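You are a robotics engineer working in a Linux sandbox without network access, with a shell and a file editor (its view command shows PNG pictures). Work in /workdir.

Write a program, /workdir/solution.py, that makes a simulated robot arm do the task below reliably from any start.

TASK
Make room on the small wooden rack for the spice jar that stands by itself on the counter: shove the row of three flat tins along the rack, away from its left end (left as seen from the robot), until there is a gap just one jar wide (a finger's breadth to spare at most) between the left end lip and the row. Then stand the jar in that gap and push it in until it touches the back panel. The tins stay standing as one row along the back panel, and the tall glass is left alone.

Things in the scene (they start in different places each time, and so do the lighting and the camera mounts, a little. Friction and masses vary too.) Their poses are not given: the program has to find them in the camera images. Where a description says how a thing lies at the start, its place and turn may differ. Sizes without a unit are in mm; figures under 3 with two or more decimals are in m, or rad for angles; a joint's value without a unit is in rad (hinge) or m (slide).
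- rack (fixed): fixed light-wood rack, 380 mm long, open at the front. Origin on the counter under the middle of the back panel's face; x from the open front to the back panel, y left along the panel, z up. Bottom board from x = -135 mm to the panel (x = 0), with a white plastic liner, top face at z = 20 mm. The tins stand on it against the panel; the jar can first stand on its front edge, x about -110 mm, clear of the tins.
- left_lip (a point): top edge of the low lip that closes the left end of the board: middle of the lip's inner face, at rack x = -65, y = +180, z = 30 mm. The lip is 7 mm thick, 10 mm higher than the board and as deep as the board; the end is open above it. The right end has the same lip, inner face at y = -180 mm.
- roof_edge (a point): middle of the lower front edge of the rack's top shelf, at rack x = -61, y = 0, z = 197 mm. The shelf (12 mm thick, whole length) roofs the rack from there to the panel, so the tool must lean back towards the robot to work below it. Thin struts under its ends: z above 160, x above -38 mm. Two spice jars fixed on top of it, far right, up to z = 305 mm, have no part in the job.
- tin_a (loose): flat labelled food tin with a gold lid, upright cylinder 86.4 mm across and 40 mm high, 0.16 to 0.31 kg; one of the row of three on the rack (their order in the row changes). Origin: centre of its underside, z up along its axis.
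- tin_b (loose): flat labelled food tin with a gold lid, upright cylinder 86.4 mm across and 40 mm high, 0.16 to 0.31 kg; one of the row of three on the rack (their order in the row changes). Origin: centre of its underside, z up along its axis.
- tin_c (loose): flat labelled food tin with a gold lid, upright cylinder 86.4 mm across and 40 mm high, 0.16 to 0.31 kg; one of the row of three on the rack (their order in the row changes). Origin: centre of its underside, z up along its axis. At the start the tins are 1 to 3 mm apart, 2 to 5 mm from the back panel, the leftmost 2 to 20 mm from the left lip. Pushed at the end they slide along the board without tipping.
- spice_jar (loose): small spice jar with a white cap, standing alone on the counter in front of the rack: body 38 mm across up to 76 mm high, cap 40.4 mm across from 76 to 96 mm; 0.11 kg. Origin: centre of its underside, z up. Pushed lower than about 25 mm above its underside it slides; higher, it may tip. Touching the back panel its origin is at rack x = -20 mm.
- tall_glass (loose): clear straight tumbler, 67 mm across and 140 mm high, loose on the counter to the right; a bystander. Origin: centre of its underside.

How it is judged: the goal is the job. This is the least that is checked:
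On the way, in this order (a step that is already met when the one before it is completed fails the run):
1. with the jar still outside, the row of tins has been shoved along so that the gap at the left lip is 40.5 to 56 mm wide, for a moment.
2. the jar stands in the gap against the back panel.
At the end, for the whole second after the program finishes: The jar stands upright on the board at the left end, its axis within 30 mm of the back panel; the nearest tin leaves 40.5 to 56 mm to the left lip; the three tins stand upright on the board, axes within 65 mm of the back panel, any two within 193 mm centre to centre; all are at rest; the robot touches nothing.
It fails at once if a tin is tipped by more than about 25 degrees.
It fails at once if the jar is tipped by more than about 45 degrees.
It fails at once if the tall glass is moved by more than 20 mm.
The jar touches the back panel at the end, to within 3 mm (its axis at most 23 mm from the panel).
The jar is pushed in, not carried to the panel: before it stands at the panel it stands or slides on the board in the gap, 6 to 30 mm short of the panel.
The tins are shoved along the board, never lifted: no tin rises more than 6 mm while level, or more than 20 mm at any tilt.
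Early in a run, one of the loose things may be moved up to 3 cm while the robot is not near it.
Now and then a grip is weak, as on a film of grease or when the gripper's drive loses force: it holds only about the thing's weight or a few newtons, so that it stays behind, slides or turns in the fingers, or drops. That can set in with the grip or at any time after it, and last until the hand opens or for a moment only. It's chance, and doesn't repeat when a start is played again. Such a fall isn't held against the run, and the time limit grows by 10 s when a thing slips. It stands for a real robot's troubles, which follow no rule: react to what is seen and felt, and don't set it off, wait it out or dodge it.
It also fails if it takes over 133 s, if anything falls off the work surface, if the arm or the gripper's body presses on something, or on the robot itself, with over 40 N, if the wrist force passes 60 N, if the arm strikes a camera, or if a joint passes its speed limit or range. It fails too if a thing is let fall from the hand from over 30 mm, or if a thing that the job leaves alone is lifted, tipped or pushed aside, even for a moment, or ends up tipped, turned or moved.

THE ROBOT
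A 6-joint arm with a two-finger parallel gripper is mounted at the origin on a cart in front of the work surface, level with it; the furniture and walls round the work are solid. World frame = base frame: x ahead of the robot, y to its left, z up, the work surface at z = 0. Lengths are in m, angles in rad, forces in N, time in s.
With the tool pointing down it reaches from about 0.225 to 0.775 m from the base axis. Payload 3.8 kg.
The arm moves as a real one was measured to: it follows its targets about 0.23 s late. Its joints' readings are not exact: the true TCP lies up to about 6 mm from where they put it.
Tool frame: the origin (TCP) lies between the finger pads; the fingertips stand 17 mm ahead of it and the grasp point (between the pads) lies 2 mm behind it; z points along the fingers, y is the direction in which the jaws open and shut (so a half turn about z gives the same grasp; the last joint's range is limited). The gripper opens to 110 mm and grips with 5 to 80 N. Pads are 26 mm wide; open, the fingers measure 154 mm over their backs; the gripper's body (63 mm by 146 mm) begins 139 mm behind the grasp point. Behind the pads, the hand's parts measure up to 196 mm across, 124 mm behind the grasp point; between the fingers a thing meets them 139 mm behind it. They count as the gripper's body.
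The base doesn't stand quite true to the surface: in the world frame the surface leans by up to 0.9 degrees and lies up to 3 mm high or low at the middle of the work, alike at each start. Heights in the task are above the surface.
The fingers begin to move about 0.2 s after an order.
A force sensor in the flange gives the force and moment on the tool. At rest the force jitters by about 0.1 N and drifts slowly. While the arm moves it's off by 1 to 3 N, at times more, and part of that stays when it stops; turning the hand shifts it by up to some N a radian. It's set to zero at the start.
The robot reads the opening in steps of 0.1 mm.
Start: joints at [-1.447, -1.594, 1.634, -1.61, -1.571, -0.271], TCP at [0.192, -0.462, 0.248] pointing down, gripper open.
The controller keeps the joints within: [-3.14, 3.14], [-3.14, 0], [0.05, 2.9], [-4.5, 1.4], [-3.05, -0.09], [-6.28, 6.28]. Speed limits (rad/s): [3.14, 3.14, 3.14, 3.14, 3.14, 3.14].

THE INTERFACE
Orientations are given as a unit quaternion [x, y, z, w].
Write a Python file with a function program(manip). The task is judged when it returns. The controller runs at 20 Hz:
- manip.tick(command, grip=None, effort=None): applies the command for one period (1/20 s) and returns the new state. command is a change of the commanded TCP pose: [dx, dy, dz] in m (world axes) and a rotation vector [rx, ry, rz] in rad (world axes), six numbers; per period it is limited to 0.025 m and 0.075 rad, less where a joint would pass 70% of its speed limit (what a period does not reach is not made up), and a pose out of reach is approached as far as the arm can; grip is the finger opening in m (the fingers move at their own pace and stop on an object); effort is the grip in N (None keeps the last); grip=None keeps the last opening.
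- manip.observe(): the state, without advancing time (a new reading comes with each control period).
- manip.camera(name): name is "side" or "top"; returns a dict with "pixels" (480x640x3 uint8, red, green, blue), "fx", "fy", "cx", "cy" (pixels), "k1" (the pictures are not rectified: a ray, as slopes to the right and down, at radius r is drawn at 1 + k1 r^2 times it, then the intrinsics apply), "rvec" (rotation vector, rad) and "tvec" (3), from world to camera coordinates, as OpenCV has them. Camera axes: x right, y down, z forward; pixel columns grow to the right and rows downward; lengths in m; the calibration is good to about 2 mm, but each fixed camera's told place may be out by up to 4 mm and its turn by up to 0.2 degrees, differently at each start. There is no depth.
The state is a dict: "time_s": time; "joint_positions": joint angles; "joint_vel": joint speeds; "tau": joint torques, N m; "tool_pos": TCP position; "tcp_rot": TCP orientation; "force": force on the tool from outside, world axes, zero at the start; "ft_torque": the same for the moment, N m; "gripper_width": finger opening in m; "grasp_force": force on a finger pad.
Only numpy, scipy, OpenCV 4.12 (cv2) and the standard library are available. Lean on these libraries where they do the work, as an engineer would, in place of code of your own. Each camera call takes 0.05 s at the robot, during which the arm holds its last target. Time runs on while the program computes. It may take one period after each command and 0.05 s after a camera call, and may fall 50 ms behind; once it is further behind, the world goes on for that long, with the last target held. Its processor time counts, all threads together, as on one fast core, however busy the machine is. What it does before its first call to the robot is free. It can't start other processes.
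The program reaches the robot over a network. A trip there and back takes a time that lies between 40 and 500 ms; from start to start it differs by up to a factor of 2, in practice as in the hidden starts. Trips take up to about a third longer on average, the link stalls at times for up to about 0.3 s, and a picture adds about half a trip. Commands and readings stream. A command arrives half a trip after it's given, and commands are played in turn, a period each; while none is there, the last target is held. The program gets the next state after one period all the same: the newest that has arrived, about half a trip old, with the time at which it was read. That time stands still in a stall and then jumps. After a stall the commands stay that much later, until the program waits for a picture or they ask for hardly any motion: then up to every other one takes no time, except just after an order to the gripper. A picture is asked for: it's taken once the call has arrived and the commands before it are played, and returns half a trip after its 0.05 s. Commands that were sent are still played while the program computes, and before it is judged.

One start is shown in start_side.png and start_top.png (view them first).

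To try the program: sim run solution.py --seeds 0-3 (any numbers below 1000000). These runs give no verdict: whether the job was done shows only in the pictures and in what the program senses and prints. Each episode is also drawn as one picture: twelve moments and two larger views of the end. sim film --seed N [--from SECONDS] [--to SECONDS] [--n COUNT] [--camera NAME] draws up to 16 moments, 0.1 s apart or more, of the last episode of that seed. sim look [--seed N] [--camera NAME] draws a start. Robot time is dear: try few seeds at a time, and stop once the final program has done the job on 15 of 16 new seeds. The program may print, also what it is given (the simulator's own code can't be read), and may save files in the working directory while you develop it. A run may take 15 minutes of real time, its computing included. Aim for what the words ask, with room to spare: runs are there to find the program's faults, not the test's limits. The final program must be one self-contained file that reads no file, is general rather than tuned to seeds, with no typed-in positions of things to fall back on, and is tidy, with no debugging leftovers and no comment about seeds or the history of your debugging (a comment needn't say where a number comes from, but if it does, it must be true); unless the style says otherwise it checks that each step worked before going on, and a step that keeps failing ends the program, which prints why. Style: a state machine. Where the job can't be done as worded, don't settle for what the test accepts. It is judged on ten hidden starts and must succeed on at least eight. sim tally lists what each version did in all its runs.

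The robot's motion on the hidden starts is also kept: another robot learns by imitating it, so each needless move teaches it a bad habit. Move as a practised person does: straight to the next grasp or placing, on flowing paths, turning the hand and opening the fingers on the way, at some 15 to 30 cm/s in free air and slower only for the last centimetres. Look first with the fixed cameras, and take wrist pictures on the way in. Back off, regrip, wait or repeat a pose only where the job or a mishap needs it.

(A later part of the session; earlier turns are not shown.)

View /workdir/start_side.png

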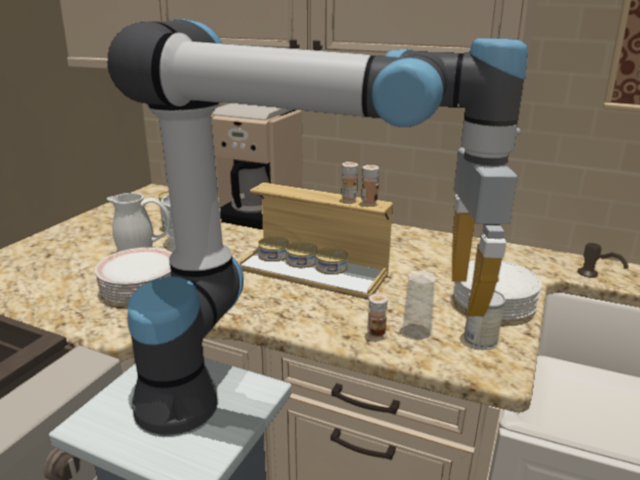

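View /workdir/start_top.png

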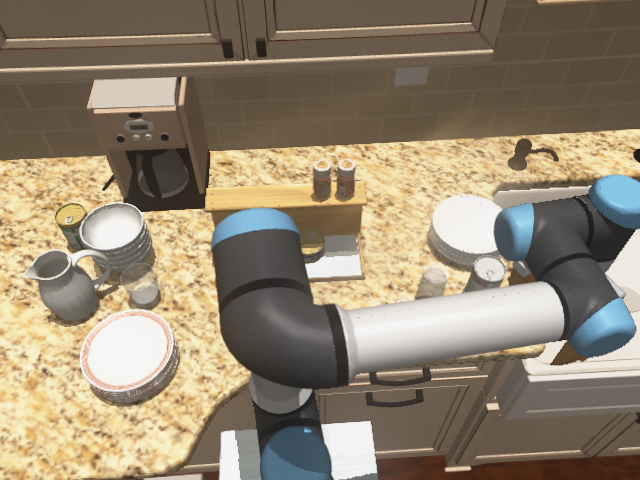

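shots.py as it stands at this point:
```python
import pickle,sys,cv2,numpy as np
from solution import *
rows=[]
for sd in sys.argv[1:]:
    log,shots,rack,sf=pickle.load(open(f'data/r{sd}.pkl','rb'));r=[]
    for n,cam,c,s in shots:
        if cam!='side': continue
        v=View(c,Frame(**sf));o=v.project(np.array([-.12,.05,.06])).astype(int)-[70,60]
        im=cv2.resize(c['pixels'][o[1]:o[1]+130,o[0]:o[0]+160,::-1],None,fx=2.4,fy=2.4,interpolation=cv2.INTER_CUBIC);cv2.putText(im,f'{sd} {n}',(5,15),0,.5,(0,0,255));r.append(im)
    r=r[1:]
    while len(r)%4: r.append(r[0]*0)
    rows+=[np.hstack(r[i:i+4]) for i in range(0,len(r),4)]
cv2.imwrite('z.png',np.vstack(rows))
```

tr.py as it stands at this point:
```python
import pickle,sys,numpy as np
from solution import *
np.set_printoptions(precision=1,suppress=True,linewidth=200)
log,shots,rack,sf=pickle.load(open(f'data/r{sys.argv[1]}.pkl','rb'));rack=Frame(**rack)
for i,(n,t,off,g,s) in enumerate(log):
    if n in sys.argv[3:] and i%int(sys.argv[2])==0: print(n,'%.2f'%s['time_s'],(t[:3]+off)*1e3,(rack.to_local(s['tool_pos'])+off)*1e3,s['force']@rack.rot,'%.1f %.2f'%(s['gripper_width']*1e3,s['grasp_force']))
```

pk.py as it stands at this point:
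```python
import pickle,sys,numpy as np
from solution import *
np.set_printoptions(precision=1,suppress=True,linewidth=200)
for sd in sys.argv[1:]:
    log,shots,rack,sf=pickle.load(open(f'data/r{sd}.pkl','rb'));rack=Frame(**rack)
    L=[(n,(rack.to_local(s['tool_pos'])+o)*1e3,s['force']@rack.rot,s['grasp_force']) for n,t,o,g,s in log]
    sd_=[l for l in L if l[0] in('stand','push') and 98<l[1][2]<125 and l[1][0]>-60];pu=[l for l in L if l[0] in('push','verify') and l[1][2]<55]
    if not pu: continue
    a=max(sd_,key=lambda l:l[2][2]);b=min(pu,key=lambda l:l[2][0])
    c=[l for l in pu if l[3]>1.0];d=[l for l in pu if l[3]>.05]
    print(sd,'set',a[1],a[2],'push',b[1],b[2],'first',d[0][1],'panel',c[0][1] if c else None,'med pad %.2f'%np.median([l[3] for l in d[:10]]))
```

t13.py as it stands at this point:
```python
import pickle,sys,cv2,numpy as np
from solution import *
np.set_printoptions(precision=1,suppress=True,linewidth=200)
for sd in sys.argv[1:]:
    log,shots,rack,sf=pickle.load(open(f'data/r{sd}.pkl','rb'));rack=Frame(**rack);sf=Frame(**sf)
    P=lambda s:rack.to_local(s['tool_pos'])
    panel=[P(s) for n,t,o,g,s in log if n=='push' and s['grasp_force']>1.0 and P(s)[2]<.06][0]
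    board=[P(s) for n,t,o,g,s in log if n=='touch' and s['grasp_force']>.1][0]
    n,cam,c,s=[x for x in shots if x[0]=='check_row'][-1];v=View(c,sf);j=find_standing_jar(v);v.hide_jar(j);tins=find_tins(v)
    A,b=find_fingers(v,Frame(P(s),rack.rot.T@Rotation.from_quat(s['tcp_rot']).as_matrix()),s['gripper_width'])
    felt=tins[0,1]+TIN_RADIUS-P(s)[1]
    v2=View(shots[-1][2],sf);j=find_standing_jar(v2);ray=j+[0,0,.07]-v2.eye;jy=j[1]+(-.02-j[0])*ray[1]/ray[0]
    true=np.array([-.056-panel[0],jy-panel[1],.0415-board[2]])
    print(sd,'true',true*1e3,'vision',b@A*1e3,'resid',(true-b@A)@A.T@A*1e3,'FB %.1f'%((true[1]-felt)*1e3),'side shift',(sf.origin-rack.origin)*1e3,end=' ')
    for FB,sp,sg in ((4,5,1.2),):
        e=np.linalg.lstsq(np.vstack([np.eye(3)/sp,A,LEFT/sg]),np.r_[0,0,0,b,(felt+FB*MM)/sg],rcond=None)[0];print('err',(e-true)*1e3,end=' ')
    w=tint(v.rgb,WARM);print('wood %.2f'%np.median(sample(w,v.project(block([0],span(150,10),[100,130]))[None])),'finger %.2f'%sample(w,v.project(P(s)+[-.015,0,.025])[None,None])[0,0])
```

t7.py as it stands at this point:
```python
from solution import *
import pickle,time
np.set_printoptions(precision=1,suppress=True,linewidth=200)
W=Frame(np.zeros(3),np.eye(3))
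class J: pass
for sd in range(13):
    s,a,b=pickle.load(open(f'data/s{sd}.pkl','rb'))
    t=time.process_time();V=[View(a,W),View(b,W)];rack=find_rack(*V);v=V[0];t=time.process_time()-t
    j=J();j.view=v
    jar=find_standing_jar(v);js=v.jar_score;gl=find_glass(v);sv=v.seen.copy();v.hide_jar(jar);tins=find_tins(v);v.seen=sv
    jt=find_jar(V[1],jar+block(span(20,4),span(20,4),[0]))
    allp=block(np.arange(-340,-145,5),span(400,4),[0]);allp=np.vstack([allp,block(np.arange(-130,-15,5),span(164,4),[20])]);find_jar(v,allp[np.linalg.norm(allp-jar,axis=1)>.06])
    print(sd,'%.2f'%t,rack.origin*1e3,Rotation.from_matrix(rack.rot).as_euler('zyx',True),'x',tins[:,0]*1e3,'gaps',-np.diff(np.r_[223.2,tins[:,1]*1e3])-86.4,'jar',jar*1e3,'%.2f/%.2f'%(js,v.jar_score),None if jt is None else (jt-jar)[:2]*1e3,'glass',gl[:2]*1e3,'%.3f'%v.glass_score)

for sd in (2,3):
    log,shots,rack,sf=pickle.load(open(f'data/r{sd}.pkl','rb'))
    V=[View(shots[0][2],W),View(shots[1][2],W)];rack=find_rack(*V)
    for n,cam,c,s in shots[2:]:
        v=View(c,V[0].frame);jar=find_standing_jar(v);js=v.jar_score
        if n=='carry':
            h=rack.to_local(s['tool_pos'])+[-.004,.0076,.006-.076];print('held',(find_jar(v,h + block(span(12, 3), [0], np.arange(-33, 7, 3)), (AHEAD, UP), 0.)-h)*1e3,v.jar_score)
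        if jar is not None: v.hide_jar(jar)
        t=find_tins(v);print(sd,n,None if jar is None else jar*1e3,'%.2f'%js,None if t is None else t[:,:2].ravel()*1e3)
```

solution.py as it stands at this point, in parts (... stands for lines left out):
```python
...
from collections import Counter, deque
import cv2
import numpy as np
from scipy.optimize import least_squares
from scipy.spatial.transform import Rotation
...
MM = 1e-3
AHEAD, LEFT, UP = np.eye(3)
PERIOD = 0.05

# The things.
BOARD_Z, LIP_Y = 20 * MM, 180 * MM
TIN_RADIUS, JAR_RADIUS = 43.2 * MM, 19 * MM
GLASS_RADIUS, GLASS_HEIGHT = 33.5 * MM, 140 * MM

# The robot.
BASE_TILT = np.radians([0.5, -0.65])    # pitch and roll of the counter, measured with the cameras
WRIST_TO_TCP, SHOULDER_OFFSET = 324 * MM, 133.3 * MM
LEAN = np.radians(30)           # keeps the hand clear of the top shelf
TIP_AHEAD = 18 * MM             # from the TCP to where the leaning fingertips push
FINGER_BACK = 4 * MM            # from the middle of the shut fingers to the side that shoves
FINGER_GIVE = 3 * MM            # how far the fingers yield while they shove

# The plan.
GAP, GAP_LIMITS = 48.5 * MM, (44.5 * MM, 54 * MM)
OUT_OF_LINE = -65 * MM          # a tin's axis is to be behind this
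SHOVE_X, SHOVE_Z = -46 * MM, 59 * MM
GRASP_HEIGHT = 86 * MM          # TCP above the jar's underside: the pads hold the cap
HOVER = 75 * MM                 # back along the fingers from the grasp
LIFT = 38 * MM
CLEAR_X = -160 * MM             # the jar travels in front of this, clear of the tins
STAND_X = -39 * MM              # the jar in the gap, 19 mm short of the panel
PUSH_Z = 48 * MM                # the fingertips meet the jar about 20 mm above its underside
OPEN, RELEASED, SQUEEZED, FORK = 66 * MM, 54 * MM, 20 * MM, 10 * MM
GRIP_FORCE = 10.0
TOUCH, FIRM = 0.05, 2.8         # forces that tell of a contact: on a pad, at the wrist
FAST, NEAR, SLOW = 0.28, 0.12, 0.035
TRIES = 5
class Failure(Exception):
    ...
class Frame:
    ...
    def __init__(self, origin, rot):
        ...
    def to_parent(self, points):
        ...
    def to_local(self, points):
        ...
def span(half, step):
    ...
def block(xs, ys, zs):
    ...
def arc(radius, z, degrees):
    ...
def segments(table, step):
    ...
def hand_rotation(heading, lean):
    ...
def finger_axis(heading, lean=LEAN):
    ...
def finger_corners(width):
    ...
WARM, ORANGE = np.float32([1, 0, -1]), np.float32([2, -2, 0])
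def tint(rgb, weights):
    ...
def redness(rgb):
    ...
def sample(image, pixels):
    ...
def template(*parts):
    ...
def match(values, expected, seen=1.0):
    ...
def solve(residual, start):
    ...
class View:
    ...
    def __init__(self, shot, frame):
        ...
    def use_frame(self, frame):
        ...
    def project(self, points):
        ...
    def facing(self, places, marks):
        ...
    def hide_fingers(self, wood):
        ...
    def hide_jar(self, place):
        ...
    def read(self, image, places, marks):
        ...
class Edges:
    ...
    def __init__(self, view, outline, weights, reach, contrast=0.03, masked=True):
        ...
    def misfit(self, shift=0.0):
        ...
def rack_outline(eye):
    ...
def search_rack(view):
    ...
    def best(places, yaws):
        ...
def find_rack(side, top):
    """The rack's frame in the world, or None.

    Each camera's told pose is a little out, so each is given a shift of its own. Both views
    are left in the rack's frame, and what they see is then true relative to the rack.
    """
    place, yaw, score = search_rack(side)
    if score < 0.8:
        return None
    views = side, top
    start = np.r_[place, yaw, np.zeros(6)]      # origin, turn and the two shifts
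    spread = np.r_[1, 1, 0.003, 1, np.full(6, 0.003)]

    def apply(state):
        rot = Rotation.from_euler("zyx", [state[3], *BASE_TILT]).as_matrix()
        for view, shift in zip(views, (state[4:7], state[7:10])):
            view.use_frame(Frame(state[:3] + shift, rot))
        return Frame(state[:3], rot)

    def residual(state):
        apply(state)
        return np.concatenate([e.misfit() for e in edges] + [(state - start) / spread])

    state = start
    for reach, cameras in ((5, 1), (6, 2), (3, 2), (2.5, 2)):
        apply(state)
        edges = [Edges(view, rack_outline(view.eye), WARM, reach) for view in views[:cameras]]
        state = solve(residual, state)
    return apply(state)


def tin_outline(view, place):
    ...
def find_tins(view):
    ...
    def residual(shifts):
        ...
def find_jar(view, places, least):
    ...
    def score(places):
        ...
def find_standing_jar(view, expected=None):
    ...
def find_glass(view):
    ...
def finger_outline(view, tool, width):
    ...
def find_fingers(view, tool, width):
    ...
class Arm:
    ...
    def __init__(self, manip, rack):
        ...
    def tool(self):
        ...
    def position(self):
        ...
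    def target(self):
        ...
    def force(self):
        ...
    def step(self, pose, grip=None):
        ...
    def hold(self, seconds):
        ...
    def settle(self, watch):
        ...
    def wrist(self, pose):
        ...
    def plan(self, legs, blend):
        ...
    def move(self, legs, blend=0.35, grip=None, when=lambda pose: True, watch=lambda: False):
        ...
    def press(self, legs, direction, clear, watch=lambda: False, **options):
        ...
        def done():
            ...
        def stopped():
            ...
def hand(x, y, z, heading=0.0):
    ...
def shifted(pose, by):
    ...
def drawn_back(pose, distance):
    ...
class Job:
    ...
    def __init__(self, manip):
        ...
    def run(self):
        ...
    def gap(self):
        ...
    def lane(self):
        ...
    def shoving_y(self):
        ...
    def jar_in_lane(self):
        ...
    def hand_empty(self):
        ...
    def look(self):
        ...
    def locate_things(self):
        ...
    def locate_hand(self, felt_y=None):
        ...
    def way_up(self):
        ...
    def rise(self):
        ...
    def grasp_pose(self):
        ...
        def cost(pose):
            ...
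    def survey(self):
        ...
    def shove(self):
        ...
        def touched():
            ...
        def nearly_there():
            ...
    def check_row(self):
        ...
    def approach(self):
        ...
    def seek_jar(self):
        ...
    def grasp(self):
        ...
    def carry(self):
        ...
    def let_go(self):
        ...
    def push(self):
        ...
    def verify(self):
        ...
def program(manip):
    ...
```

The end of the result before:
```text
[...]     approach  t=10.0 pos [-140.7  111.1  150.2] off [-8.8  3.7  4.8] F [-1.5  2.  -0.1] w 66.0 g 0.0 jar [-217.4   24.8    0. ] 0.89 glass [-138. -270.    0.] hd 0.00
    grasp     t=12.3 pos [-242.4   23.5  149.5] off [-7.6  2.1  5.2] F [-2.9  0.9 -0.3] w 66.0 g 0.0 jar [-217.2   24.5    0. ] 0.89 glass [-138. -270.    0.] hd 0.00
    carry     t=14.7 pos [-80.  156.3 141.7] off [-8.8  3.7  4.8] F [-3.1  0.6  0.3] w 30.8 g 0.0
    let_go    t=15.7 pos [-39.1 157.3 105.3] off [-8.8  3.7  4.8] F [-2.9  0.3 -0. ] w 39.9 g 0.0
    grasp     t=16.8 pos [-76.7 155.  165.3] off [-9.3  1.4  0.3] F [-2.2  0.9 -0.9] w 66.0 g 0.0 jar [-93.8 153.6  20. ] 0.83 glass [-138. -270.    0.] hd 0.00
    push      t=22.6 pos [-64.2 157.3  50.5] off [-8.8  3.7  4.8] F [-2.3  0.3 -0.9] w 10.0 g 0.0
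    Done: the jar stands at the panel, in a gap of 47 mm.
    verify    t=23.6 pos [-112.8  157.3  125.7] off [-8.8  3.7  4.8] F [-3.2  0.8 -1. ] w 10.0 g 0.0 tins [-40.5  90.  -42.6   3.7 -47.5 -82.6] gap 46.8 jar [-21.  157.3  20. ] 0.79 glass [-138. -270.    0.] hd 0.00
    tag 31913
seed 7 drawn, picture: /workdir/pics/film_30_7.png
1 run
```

```bash
cd /workdir; python3 shots.py 0; python3 tr.py 0 2 shove | sed -n '62,150p' | awk 'NR%1==0' | cut -c1-110 | sed -n '18,42p;72,90p'; echo; python3 tr.py 1 2 carry let_go | tail -24
```

View /workdir/z.png

```text
shove 9.90 [ -99.4 -141.2  150.3] [-101.7    7.5  148.7] [-5.3 -1.5 -3. ] 0.4 0.00
shove 9.95 [ -94.8 -156.8  143.1] [-101.5   -6.3  149.1] [-4.7 -1.9 -3.2] 0.4 0.00
shove 10.07 [ -87.2 -163.7  130.2] [-101.2  -38.7  150.1] [-4.  -1.5 -3.5] 0.4 0.00
shove 10.20 [ -77.8 -165.2  114. ] [-100.7  -75.7  151.2] [-5.2 -1.8 -3.6] 0.4 0.00
shove 10.30 [ -68.5 -165.2   97.9] [-100.1 -102.6  151.5] [-4.1 -3.1 -1.6] 0.4 0.00
shove 10.40 [ -60.3 -165.2   83.7] [ -98.4 -126.2  149.7] [-5.  -2.5 -1.6] 0.4 0.00
shove 10.50 [ -53.7 -164.9   72.3] [ -94.7 -144.1  144.1] [-4.7 -3.6 -0.9] 0.4 0.00
shove 10.62 [ -49.2 -163.9   64.6] [ -87.6 -156.5  132. ] [-4.4 -3.7 -1.7] 0.4 0.00
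shove 10.72 [ -46.9 -161.8   60.5] [ -79.6 -161.6  118.3] [-4.5 -3.5 -0.4] 0.4 0.00
shove 10.79 [ -46.1 -158.8   59.2] [ -73.3 -163.5  107.3] [-5.5 -4.3 -2.1] 0.4 0.00
shove 10.92 [ -46.  -155.3   59. ] [ -63.4 -164.8   89.9] [-3.4 -2.9 -3.1] 0.4 0.00
shove 11.02 [ -46.  -151.8   59. ] [ -56.9 -164.7   78.2] [-3.8 -3.2 -2.7] 0.4 0.00
shove 11.12 [ -46.  -148.3   59. ] [ -52.1 -163.8   69.6] [-4.9 -3.7 -3.3] 0.4 0.00
shove 11.18 [ -46.  -144.8   59. ] [ -49.9 -162.6   65.6] [-4.6 -2.6 -3.6] 0.4 0.00
shove 11.32 [ -46.  -141.3   59. ] [ -47.4 -159.3   61.3] [-4.7 -3.4 -3. ] 0.4 0.00
shove 11.41 [ -46.  -137.8   59. ] [ -46.6 -156.7   60.1] [-5.  -7.3 -1.5] 0.4 2.21
shove 11.47 [ -46.  -138.2   59. ] [ -46.2 -154.8   59.9] [-4.6 -6.1 -1.1] 0.4 2.03
shove 11.61 [ -46.  -141.3   59. ] [ -45.8 -150.4   59.8] [-5.1 -6.7  1.3] 0.4 2.38
shove 11.68 [ -46.  -144.7   59. ] [ -45.8 -148.2   59.8] [-4.6 -7.4  1.4] 0.4 2.42
shove 12.60 [ -47.  -142.9   59.8] [ -46.9 -142.8   59.8] [-4.  -1.9 -2.4] 0.4 0.00
shove 12.69 [ -47.9 -143.    61.5] [ -46.9 -142.9   59.8] [-4.5 -2.  -2.6] 0.4 0.00
shove 12.79 [ -52.9 -143.6   70.1] [ -46.9 -142.9   59.8] [-4.3 -1.6 -2.5] 0.4 0.00
shove 12.88 [ -61.9 -144.7   85.7] [ -47.  -142.9   59.7] [-4.3 -1.8 -2.4] 0.4 0.00
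shove 13.00 [ -71.9 -146.   103. ] [ -47.  -142.9   59.8] [-4.1 -1.9 -2.7] 0.4 0.00
shove 13.10 [ -81.9 -147.2  120.2] [ -47.5 -142.9   60.5] [-3.8 -1.6 -3.5] 0.4 0.00
shove 16.09 [-46.  143.2  59. ] [-47.6 161.4  61.7] [-4.3 -1.8 -2.5] 0.4 0.00
shove 16.18 [-46.  141.5  59. ] [-46.8 158.6  60.2] [-4.2 -2.6 -2.6] 0.4 0.00
shove 16.30 [-46.  141.5  59. ] [-46.3 154.8  59.4] [-4.2 -2.6 -2.8] 0.4 0.00
shove 16.39 [-46.  141.5  59. ] [-46.2 151.9  59.1] [-5.5  1.3 -2.5] 0.4 1.57
shove 16.47 [-46.  143.2  59. ] [-46.1 149.5  59.1] [-4.7  0.4 -2.2] 0.4 1.30
shove 16.57 [-46.  145.4  59. ] [-46.1 145.9  59. ] [-5.3  0.5 -2.1] 0.4 1.52

carry 12.88 [-144.8  141.5  127.6] [-159.6   55.1  121.2] [ 0.4  4.3 -0.2] 37.8 9.98
carry 12.98 [-129.8  148.1  133.5] [-159.5   76.8  121.1] [0.6 2.9 0.5] 37.8 9.98
carry 13.07 [-114.1  153.2  138.9] [-159.2   94.9  121.1] [-0.3  5.8  0.1] 37.8 9.98
carry 13.18 [-98.7 156.1 142.1] [-156.8  114.3  121.9] [-0.5  6.1  0.2] 37.8 9.98
carry 13.26 [-83.6 156.9 142.9] [-152.6  125.2  123.7] [ 0.1  6.1 -0.8] 37.8 9.98
carry 13.34 [-69.8 157.  141.9] [-145.1  134.6  126.9] [ 0.   4.7 -0.4] 37.8 9.98
carry 13.47 [-59.4 157.  137.9] [-129.5  144.7  133.1] [-0.5  4.3  0.5] 37.8 9.98
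carry 13.53 [-52.2 157.  130.9] [-120.   148.6  136.3] [-0.5  5.  -0.1] 37.8 9.98
carry 13.67 [-46.3 157.  123. ] [-100.4  153.4  140.6] [1.1 5.1 0.4] 37.8 9.98
carry 13.78 [-41.7 157.  115.9] [-84.8 155.3 141.6] [0.8 4.4 0.3] 37.8 9.98
carry 13.85 [-39.4 157.  110.6] [-75.1 155.9 140.7] [ 0.6  5.4 -0.3] 37.8 9.98
carry 13.98 [-39.  157.  107.3] [-61.3 156.5 135.5] [0.4 5.  1.3] 37.8 9.98
carry 14.07 [-39.  157.  105.5] [-53.8 156.4 130.8] [0.5 3.5 2. ] 37.8 9.97
carry 14.15 [-39. 157. 105.] [-49.4 156.5 125.1] [-2.   2.5  3.8] 37.7 9.99
let_go 14.26 [-39. 157. 105.] [-43.1 156.5 120.2] [-1.1  4.2 17.5] 37.9 10.01
let_go 14.37 [-39. 157. 105.] [-39.9 156.5 114.9] [-1.   4.9 18. ] 38.0 10.02
let_go 14.47 [-39.7 157.  106.3] [-38.6 156.5 111.5] [-0.6  5.5 18.2] 38.1 10.02
let_go 14.58 [-43.5 157.  112.8] [-37.9 156.5 109.2] [-0.5  5.3 19. ] 38.1 10.02
let_go 14.68 [-50.2 157.  124.5] [-37.7 156.5 108.2] [1.1 4.5 7.1] 39.7 1.16
let_go 14.78 [-57.7 157.  137.5] [-39.2 156.9 105.6] [0.4 4.4 1.6] 61.2 0.00
let_go 14.82 [-65.2 157.  150.5] [-39.4 156.9 105.7] [0.6 4.4 1.7] 64.0 0.00
let_go 14.98 [-72.  157.  162.2] [-42.9 157.  111.5] [1.1 4.1 1. ] 65.9 0.00
let_go 15.07 [-75.8 157.  168.7] [-46.9 156.9 118.5] [0.8 4.6 1.3] 66.0 0.00
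let_go 15.15 [-76.5 157.  170. ] [-51.8 156.8 127.4] [0.  4.1 0.6] 66.0 0.00
```

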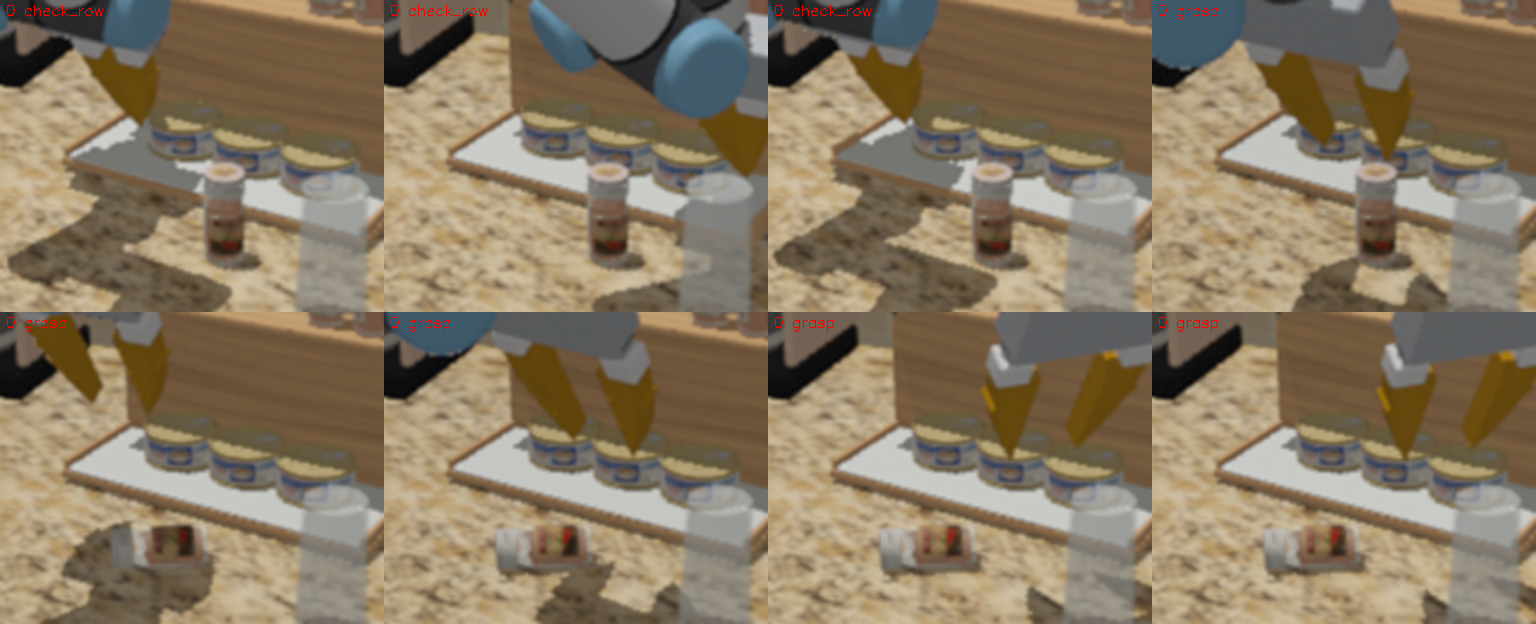

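```bash
cd /workdir; python3 pk.py 1 4 7; (sed '/^def program/,$d' solution.py; cat <<'E'
def program(manip):
    job=Job(manip); job.survey(); a=job.arm
    H=lambda y,z: np.array([-.11,y,z,0,0.])
    a.move([(H(.225,.16),FAST),(H(.225,.06),NEAR)],grip=0.0); job.look(); a.offset=np.array([-.009,.002,.005]); job.locate_hand(); print(a.offset*1e3)
    y=.205
    for d in (3,6,9,12,15,19,24):
        z=.030+.017-d*MM
        a.move([(H(y+.006,a.target[2]),.06),(H(y+.006,z),.06)],blend=.15); a.settle(lambda:False); rec={}
        while len(rec)<2 and a.target[1]>.18:
            a.step(shifted(a.target,-.0002*LEFT))
            for th in (.05,1.):
                if a.state['grasp_force']>th: rec.setdefault(th,round(a.position[1]*1e3-187,1))
        print(d,rec); y=a.position[1]+.004
        a.move([(H(y+.004,z),.06)],blend=.15)
E
) > p2.py; sim run p2.py --seeds 11
```

```text
seed 11: ran (38.68 s, 0.32 s of it while the program computed)
  peaks (forces smoothed over 0.04 s; joint_speed as a share of its limit): {'wrist_N': 11.66, 'joint_speed': 0.23}
  printed:
    [-9.04854964  3.25432924  6.94939657]
    3 {0.05: np.float64(6.4), 1.0: np.float64(6.0)}
    6 {0.05: np.float64(8.3), 1.0: np.float64(7.8)}
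    9 {0.05: np.float64(10.1), 1.0: np.float64(9.6)}
    12 {0.05: np.float64(11.8), 1.0: np.float64(11.3)}
    15 {0.05: np.float64(13.4), 1.0: np.float64(13.1)}
    19 {0.05: np.float64(15.4), 1.0: np.float64(15.0)}
    24 {0.05: np.float64(17.9), 1.0: np.float64(17.5)}
seed 11 drawn, picture: /workdir/pics/film_31_11.png
1 run
Traceback (most recent call last):
  File "/workdir/pk.py", line 9, in <module>
    a=max(sd_,key=lambda l:l[2][2]);b=min(pu,key=lambda l:l[2][0])
ValueError: max() iterable argument is empty
```

```bash
cd /workdir; cat > t13.py <<'E'
import pickle,sys,cv2,numpy as np
from solution import *
np.set_printoptions(precision=1,suppress=True,linewidth=200)
T=[];D=[]
for sd in sys.argv[1:]:
    log,shots,rack,sf=pickle.load(open(f'data/r{sd}.pkl','rb'));rack=Frame(**rack);sf=Frame(**sf)
    P=lambda s:rack.to_local(s['tool_pos'])
    pu=[(P(s),s['grasp_force'],s['force']) for n,t,o,g,s in log if n in('push','verify') and P(s)[2]<.05 and P(s)[0]>-.07]
    i=[k for k,p in enumerate(pu) if p[1]>.8][0];a,b=pu[i-1],pu[i];px=a[0][0]+(b[0][0]-a[0][0])*(.8-a[1])/(b[1]-a[1])
    n,cam,c,s=[x for x in shots if x[0]=='check_row'][-1];v=View(c,sf)
    A,b=find_fingers(v,Frame(P(s),rack.rot.T@Rotation.from_quat(s['tcp_rot']).as_matrix()),s['gripper_width'])
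    e=np.linalg.solve(np.vstack([A,AHEAD]),np.r_[b,-.056-px]);T.append(e);D.append((A,b,sf.origin-rack.origin))
    v2=View(shots[-1][2] if shots[-1][1]=='side' else shots[-2][2],sf);j=find_standing_jar(v2,np.array([-.02,.156,.02]));ray=j+[0,0,.07]-v2.eye;jy=j[1]+(-.02-j[0])*ray[1]/ray[0]
    print(sd,rack.origin*1e3,'true',e*1e3,'y by jar %.1f'%((jy-pu[i][0][1])*1e3),'side shift',(sf.origin-rack.origin)*1e3,'maxF %.0f'%max(np.linalg.norm(p[2]) for p in pu))
m=np.mean(T,0);print(m*1e3,np.std(T,0)*1e3)
for sp in (2,3,5):
    print(sp,np.array([np.linalg.lstsq(np.vstack([np.eye(3)/sp,A]),np.r_[m/sp,b],rcond=None)[0]-e for (A,b,_),e in zip(D,T)])[:,0]*1e3)
E
python3 t13.py 1 3 4 5 6 7 8 9 10 11 12;  python3 tr.py 1 2 push | sed -n '3,40p'
```

```text
push 16.32 [-88.9 157.5 155.9] [-76.5 157.  170. ] [-0.2  5.1  1.2] 66.0 0.00
push 16.43 [-98.8 158.  144.6] [-76.5 157.  170. ] [-0.1  4.6  1. ] 66.0 0.00
push 16.52 [-108.3  158.4  133.2] [-77.  157.  169.4] [-0.2  4.9  1.6] 66.0 0.00
push 16.61 [-114.6  158.7  120.6] [-79.4 157.  166.8] [0.9 4.8 2.3] 66.0 0.00
push 16.72 [-115.9  158.8  106.1] [-84.7 157.3 160.6] [0.6 5.  2.4] 66.0 0.00
push 16.82 [-115.9  158.8   91.1] [-91.7 157.5 152.5] [0.4 5.3 1.7] 66.0 0.00
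push 16.89 [-115.9  158.8   76.1] [-97.9 157.7 145.2] [1.  4.3 2. ] 66.0 0.00
push 17.02 [-115.8  158.8   61.4] [-107.1  158.1  131.1] [0.2 4.5 2.4] 63.0 0.00
push 17.11 [-114.   158.8   51. ] [-111.3  158.3  119.3] [-0.1  5.   2.2] 33.7 0.00
push 17.22 [-109.2  158.8   48.1] [-113.7  158.4  104.1] [0.  4.9 1.4] 12.5 0.00
push 17.28 [-104.   158.7   48. ] [-114.4  158.4   94.5] [0.7 4.1 1.9] 10.6 0.00
push 17.43 [-100.   158.6   48. ] [-114.9  158.5   73.9] [-0.4  4.5  0.9] 10.0 0.00
push 17.52 [-96.5 158.5  48. ] [-114.3  158.6   62.7] [0.4 4.6 0.9] 10.0 0.00
push 17.58 [-93.  158.4  48. ] [-112.8  158.6   57. ] [0.3 5.  1.1] 10.0 0.00
push 17.73 [-89.5 158.2  48. ] [-107.6  158.7   50.8] [0.4 6.  1.5] 10.0 0.01
push 17.81 [-86.  158.1  48. ] [-104.3  158.6   49.4] [-0.2  5.   2.1] 10.0 0.03
push 17.91 [-82.5 158.   48. ] [-100.5  158.6   48.6] [-0.1  4.8  1.7] 10.0 0.10
push 18.02 [-79.  157.8  48. ] [-96.5 158.4  48.2] [-0.5  4.9  1.6] 10.0 0.17
push 18.12 [-75.5 157.7  48. ] [-93.3 158.3  48.1] [0.2 4.  2.1] 10.0 0.16
push 18.21 [-72.  157.6  48. ] [-90.1 158.2  48.1] [-0.5  4.4  1.8] 10.0 0.16
push 18.29 [-68.5 157.4  48. ] [-87.2 158.1  48. ] [-0.2  4.4  1.4] 10.0 0.16
push 18.42 [-65.  157.3  48. ] [-82.9 157.9  48. ] [-0.9  4.6  1.8] 10.0 0.16
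push 18.52 [-61.5 157.2  48. ] [-79.4 157.8  48. ] [-0.6  4.9  2.1] 10.0 0.16
push 18.61 [-58.3 157.   48. ] [-76.2 157.7  48. ] [-0.2  5.   1.6] 10.0 0.16
push 18.73 [-56.4 157.   48. ] [-72.1 157.5  48. ] [-0.4  3.8  1.6] 10.0 0.17
push 18.79 [-56. 157.  48.] [-69.8 157.4  48. ] [-0.6  4.7  1.6] 10.0 0.17
push 18.91 [-56. 157.  48.] [-65.7 157.3  48. ] [-0.3  3.8  1.6] 10.0 0.17
push 19.02 [-56. 157.  48.] [-61.9 157.1  47.9] [-6.4  4.   3.3] 10.0 2.89
push 19.12 [-56.1 157.   48. ] [-60.1 156.9  47.2] [-21.3   3.4   8.4] 10.0 10.34
push 19.20 [-57.7 157.   48. ] [-59.2 156.7  46.7] [-32.2   3.2  13.8] 10.0 15.93
push 19.27 [-62.2 157.   48.3] [-58.8 156.6  46.5] [-37.9   2.9  16.2] 10.0 18.81
push 19.43 [-69.1 157.   53. ] [-58.5 156.5  46.3] [-43.2   3.2  19. ] 10.0 21.74
push 19.51 [-78.1 157.   65.6] [-58.6 156.4  46.3] [-40.5   2.8  17.4] 10.0 20.59
push 19.62 [-88.  157.   82.6] [-59.7 156.5  46.6] [-21.9   1.6   6.6] 10.0 11.60
push 19.71 [-98. 157. 100.] [-61.6 156.8  47.4] [-6.3  2.9  0.1] 10.0 3.33
push 19.82 [-107.   157.   115.6] [-65.1 156.9  50.6] [1.3 4.3 0.6] 10.0 0.00
push 19.93 [-112.   157.   124.2] [-71.9 156.9  58.4] [ 0.5  4.5 -0.4] 10.0 0.00
push 20.01 [-113.   157.   125.9] [-78.5 156.8  68.4] [0.4 4.6 0.4] 10.0 0.00
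Traceback (most recent call last):
  File "/workdir/t13.py", line 13, in <module>
    v2=View(shots[-1][2] if shots[-1][1]=='side' else shots[-2][2],sf);j=find_standing_jar(v2,np.array([-.02,.156,.02]));ray=j+[0,0,.07]-v2.eye;jy=j[1]+(-.02-j[0])*ray[1]/ray[0]
                                                                                                                             ~^~~~~~~~~~
TypeError: unsupported operand type(s) for +: 'NoneType' and 'list'
```

```bash
cd /workdir; sed -i 's/j=find_standing_jar(v2,np.array(\[-.02,.156,.02\]))/j=find_jar(v2,block(np.arange(-35,-10,3),np.arange(140,170,3),[20]),.3)/; s/v2=View(shots\[-1\]\[2\] if shots\[-1\]\[1\]==.side. else shots\[-2\]\[2\],sf)/v2=View([x for x in shots if x[0]=="verify"][-1][2],sf)/' t13.py; python3 t13.py 1 3 4 5 6 7 8 9 10 11 12
```

```text
Traceback (most recent call last):
  File "/workdir/t13.py", line 13, in <module>
    v2=View([x for x in shots if x[0]=="verify"][-1][2],sf);j=find_jar(v2,block(np.arange(-35,-10,3),np.arange(140,170,3),[20]),.3);ray=j+[0,0,.07]-v2.eye;jy=j[1]+(-.02-j[0])*ray[1]/ray[0]
                                                                                                                                        ~^~~~~~~~~~
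TypeError: unsupported operand type(s) for +: 'NoneType' and 'list'
```

```bash
cd /workdir; ls -la data/r*; python3 - <<'E'
import pickle
from solution import *
log,shots,rack,sf=pickle.load(open('data/r1.pkl','rb'))
print([(x[0],x[1],round(x[3]['time_s'],1)) for x in shots],sf,rack)
v=View(shots[-1][2],Frame(**sf));print(find_jar(v,block(np.arange(-35,-10,3),np.arange(140,170,3),[20]),.0),v.jar_score)
E
python3 shots.py 1
```

View /workdir/z.png

```text
-rw-r--r-- 1 agent agent 9645312 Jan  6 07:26 data/r0.pkl
-rw-r--r-- 1 agent agent 5747179 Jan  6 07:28 data/r1.pkl
-rw-r--r-- 1 agent agent 6695183 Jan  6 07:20 data/r10.pkl
-rw-r--r-- 1 agent agent 6697739 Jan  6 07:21 data/r11.pkl
-rw-r--r-- 1 agent agent 6731153 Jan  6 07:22 data/r12.pkl
-rw-r--r-- 1 agent agent 5866565 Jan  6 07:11 data/r2.pkl
-rw-r--r-- 1 agent agent 5842179 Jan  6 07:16 data/r3.pkl
-rw-r--r-- 1 agent agent 5794180 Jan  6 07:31 data/r4.pkl
-rw-r--r-- 1 agent agent 5865294 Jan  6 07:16 data/r5.pkl
-rw-r--r-- 1 agent agent 6776110 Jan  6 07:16 data/r6.pkl
-rw-r--r-- 1 agent agent 5768987 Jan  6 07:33 data/r7.pkl
-rw-r--r-- 1 agent agent 6697793 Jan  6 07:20 data/r8.pkl
-rw-r--r-- 1 agent agent 6717005 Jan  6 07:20 data/r9.pkl
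[('survey', 'side', 0.3), ('survey', 'top', 0.9), ('check_row', 'side', 7.6), ('grasp', 'side', 10.2), ('grasp', 'side', 15.9), ('verify', 'side', 20.7)] {'origin': array([ 0.66465144, -0.12649669, -0.0008313 ]), 'rot': array([[ 0.98739768, -0.15801794,  0.00872654],
       [ 0.15791604,  0.98738738,  0.01134396],
       [-0.01040902, -0.00982294,  0.99989758]])} {'origin': array([ 0.66680848, -0.12193142, -0.00278004]), 'rot': array([[ 0.98739768, -0.15801794,  0.00872654],
       [ 0.15791604,  0.98738738,  0.01134396],
       [-0.01040902, -0.00982294,  0.99989758]])}
[-0.02109292  0.15795145  0.02      ] 0.22707276389769085
```

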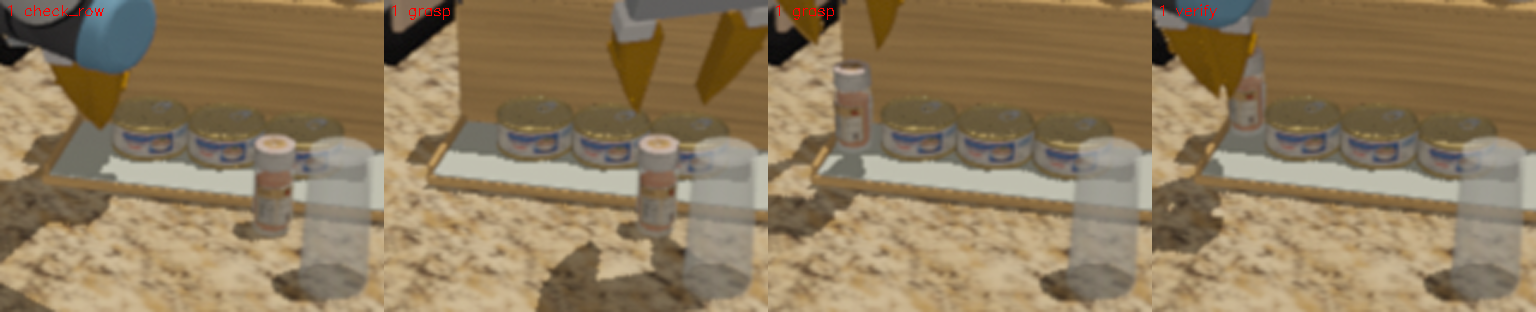

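```bash
cd /workdir; sed -i 's/\[20\]),.3)/[20]),.1)/' t13.py; python3 t13.py 1 3 4 5 6 7 8 9 10 11 12
```

```text
1 [ 666.8 -121.9   -2.8] true [-2.4  5.   0.1] y by jar 2.4 side shift [-2.2 -4.6  1.9] maxF 47
3 [637.5 -35.7   2.9] true [-9.1  1.4  6.1] y by jar 0.6 side shift [-3.1 -2.6 -1.1] maxF 10
4 [ 680.7 -134.2    0.6] true [-10.    5.1   2.3] y by jar 2.3 side shift [ 0.1 -1.8 -1.4] maxF 13
5 [607.3   7.6   2.6] true [-11.6   1.5   6.4] y by jar -0.7 side shift [-4.  -2.2  3.7] maxF 21
6 [ 632.4 -103.3    4.5] true [-5.   5.4  7.8] y by jar 4.3 side shift [-2.1 -2.1  0.8] maxF 14
7 [620.1 -81.1   0.2] true [-7.5  5.5  4.1] y by jar 4.5 side shift [-4.8 -0.7  1.1] maxF 9
8 [ 600.5 -104.4    2. ] true [-4.8  2.5  2.1] y by jar -1.1 side shift [-1.4 -4.  -0.5] maxF 34
9 [587.2  15.    1.5] true [-5.7  7.7  3.8] y by jar 5.1 side shift [-6.1 -0.1 -2.6] maxF 43
10 [626.5 -32.6   2. ] true [-8.   7.7  3.7] y by jar 7.2 side shift [-2.7 -0.1 -1.1] maxF 34
11 [633.8 -21.2   2.6] true [-10.9   5.2   4.8] y by jar 1.9 side shift [ 0.2 -0.3  2.9] maxF 18
12 [572.1  45.9   2.9] true [-10.9   4.1   4.9] y by jar 0.8 side shift [-4.5 -0.6 -1. ] maxF 13
[-7.8  4.6  4.2] [2.9 2.  2.1]
2 [-5.7  2.3  0.9  3.9 -1.2 -0.5 -2.5 -2.4 -0.9  1.9  2.1]
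3 [-5.7  2.5  0.7  3.9 -1.  -0.5 -2.4 -2.5 -1.1  1.7  2. ]
5 [-5.7  2.6  0.6  3.9 -0.9 -0.6 -2.3 -2.5 -1.2  1.6  1.9]
```

```bash
cd /workdir; python3 - <<'E'
s=open('solution.py').read()
def sub(a,b,new):
    global s
    i=s.index(a); j=s.index(b,i) if b else len(s); s=s[:i]+new+s[j:]
sub("BASE_TILT =","WRIST_TO","""BASE_TILT = np.radians([0.5, -0.65])    # pitch and roll of the counter, measured with the cameras
BASE_DROP = 6.5 * MM            # the height of the counter's plane at the base axis, likewise
""")
sub("    start = np.r_[place, yaw","    def residual(state)",'''    start = np.r_[place[:2], yaw, np.zeros(6)]      # x, y, turn and the two shifts
    spread = np.r_[1, 1, 1, np.full(6, 0.003)]
    counter = Frame(BASE_DROP * UP, Rotation.from_euler("yx", BASE_TILT).as_matrix())

    def apply(state):
        origin = counter.to_parent(np.r_[state[:2], 0])
        rot = counter.rot @ Rotation.from_euler("z", state[2]).as_matrix()
        for view, shift in zip(views, (state[3:6], state[6:9])):
            view.use_frame(Frame(origin + shift, rot))
        return Frame(origin, rot)

''')
open('solution.py','w').write(s)
t=open('t13.py').read()
t=t.replace("rack=Frame(**rack);sf=Frame(**sf)","W=Frame(np.zeros(3),np.eye(3));V=[View(shots[0][2],W),View(shots[1][2],W)];rack=find_rack(*V);sf=V[0].frame").replace("P(s)[2]<.05 ","P(s)[2]<.056 ")
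t=t.replace("for sp in (2,3,5):","for sp in np.array([(3,3,3),(3,3,1),(2.5,2.5,.5),(2,2,1)]):").replace("np.eye(3)/sp,A]),np.r_[m/sp,b]","np.eye(3)/sp,A/.7]),np.r_[m/sp,b/.7]")
open('t13.py','w').write(t)
E
python3 t13.py 1 3 4 5 6 7 8 9 10 11 12; OMP_NUM_THREADS=1 python3 - <<'E'
t=open('/workdir/t7.py').read().split('for sd in (2,3)')[0].replace('[0]))\n','[0]),.7)\n').replace('>.06])','>.06],.7)')
exec(t)
E
```

```text
1 [ 664.9 -121.5    2.1] true [-4.3  5.4  4.9] y by jar 2.8 side shift [-1.4 -5.3 -2.3] maxF 47
3 [637.9 -35.7   1.3] true [-8.7  1.4  4.5] y by jar 0.6 side shift [-3.1 -2.5  0.3] maxF 10
4 [ 680.3 -134.2    2.1] true [-10.4   5.    4.1] y by jar 2.2 side shift [ 0.2 -1.9 -2.8] maxF 13
5 [607.7   7.7   1.1] true [-11.1   1.7   4.9] y by jar -0.5 side shift [-4.  -2.1  5. ] maxF 21
6 [ 633.1 -103.3    2.1] true [-4.4  5.5  5.5] y by jar 4.4 side shift [-2.3 -1.9  3. ] maxF 14
7 [619.5 -81.1   2. ] true [-8.1  5.3  5.8] y by jar 4.3 side shift [-4.7 -0.9 -0.4] maxF 9
8 [ 600.4 -104.4    2.4] true [-4.9  2.5  2.6] y by jar -1.1 side shift [-1.3 -4.1 -0.9] maxF 34
9 [587.2  15.    1.2] true [-5.6  7.7  3.4] y by jar 5.1 side shift [-6.2 -0.1 -2.3] maxF 43
10 [626.6 -32.6   1.4] true [-7.9  7.9  3.4] y by jar 7.3 side shift [-2.7 -0.1 -0.5] maxF 34
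11 [634.1 -21.2   1.2] true [-10.6   5.2   3.3] y by jar 2.0 side shift [ 0.1 -0.2  4.1] maxF 18
12 [572.5  46.    1. ] true [-10.4   4.5   3. ] y by jar 1.1 side shift [-4.5 -0.5  0.6] maxF 13
[-7.9  4.7  4.1] [2.5 2.  1. ]
[3. 3. 3.] [-2.6  1.7  1.4  3.2 -2.1  0.4 -2.1 -2.7 -1.4  1.1  1.1]
[3. 3. 1.] [-0.6  1.3  0.7  2.4  0.   1.7 -2.5 -2.1 -1.3 -0.  -0.2]
[2.5 2.5 0.5] [-0.3  1.2  0.6  2.2  0.4  1.9 -2.6 -1.9 -1.2 -0.2 -0.4]
[2. 2. 1.] [-1.6  1.4  1.2  2.8 -1.1  1.  -2.3 -2.3 -1.2  0.6  0.5]
0 0.49 [ 684.5 -137.6    2.1] [-10.3   0.5  -0.7] x [-46.4 -48.1 -45.3] gaps [3.1 1.2 1.7] jar [-215.   -52.5    0. ] 0.90/0.73 [-3.3 -0.9] glass [-258. -210.] 0.093
1 0.33 [ 664.9 -121.5    2.1] [ 9.1  0.5 -0.6] x [-45.9 -46.6 -47.8] gaps [13.2  1.6  0.5] jar [-181.2  -51.9    0. ] 0.91/0.45 [-0.7 -1.3] glass [-250. -135.] 0.080
2 0.32 [642.1 -82.7   1.8] [-8.9  0.5 -0.7] x [-46.9 -46.6 -46.3] gaps [6.1 1.3 1.7] jar [-240.9 -137.     0. ] 0.94/0.44 [-2.5 -0.1] glass [-210. -255.] 0.078
3 0.30 [637.9 -35.7   1.3] [ 1.6  0.5 -0.6] x [-48.3 -48.  -45.8] gaps [13.2  0.6  1.8] jar [-184.3   36.9    0. ] 0.88/0.56 None glass [-202. -300.] 0.100
4 0.17 [ 680.3 -134.2    2.1] [-9.2  0.5 -0.7] x [-47.4 -46.  -46.1] gaps [12.7  2.2  0.7] jar [-242.1 -124.     0. ] 0.93/0.45 [-1.4 -0.1] glass [-186. -225.] 0.070
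5 0.20 [607.7   7.7   1.1] [-4.7  0.5 -0.7] x [-49.5 -49.2 -47.2] gaps [14.  -0.   0.9] jar [-193.5   13.1    0. ] 0.88/0.58 None glass [-210. -320.] 0.081
6 0.19 [ 633.1 -103.3    2.1] [-2.9  0.5 -0.7] x [-46.5 -46.2 -45.8] gaps [8.  2.2 1.4] jar [-215.   124.2    0. ] 0.93/0.62 None glass [-242. -195.] 0.097
7 0.16 [619.5 -81.1   2. ] [-5.2  0.5 -0.7] x [-47.2 -45.3 -45.8] gaps [4.2 0.4 2.5] jar [-204.8   34.     0. ] 0.89/0.52 None glass [-138. -270.] 0.060
8 0.19 [ 600.3 -104.3    2.4] [ 5.5  0.5 -0.7] x [-46.5 -47.1 -45.9] gaps [13.3  1.4  2.2] jar [-191.3    4.7    0. ] 0.91/0.68 [-2.6 -1.3] glass [-226. -160.] 0.082
9 0.35 [587.2  15.    1.2] [ 5.3  0.5 -0.6] x [-47.2 -47.6 -47.9] gaps [3.5 1.8 1.1] jar [-197.1 -179.1    0. ] 0.94/0.67 [-1.1  0.3] glass [-170. -285.] 0.094
10 0.22 [626.6 -32.6   1.4] [-7.6  0.5 -0.6] x [-46.6 -46.8 -46.3] gaps [16.6  0.9  1. ] jar [-220.3  100.1    0. ] 0.89/0.46 None glass [-186. -285.] 0.102
11 0.21 [634.1 -21.2   1.2] [-9.9  0.5 -0.6] x [-48.3 -47.6 -46. ] gaps [2.8 0.7 2.5] jar [-183.4    3.     0. ] 0.88/0.71 None glass [-146. -345.] 0.109
12 0.26 [572.5  46.    1. ] [-6.8  0.5 -0.7] x [-49.1 -46.5 -45.6] gaps [15.2  1.   2. ] jar [-158.3 -284.5    0. ] 0.95/0.73 [-3.6 -1.2] glass [ -66. -310.] 0.079
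```

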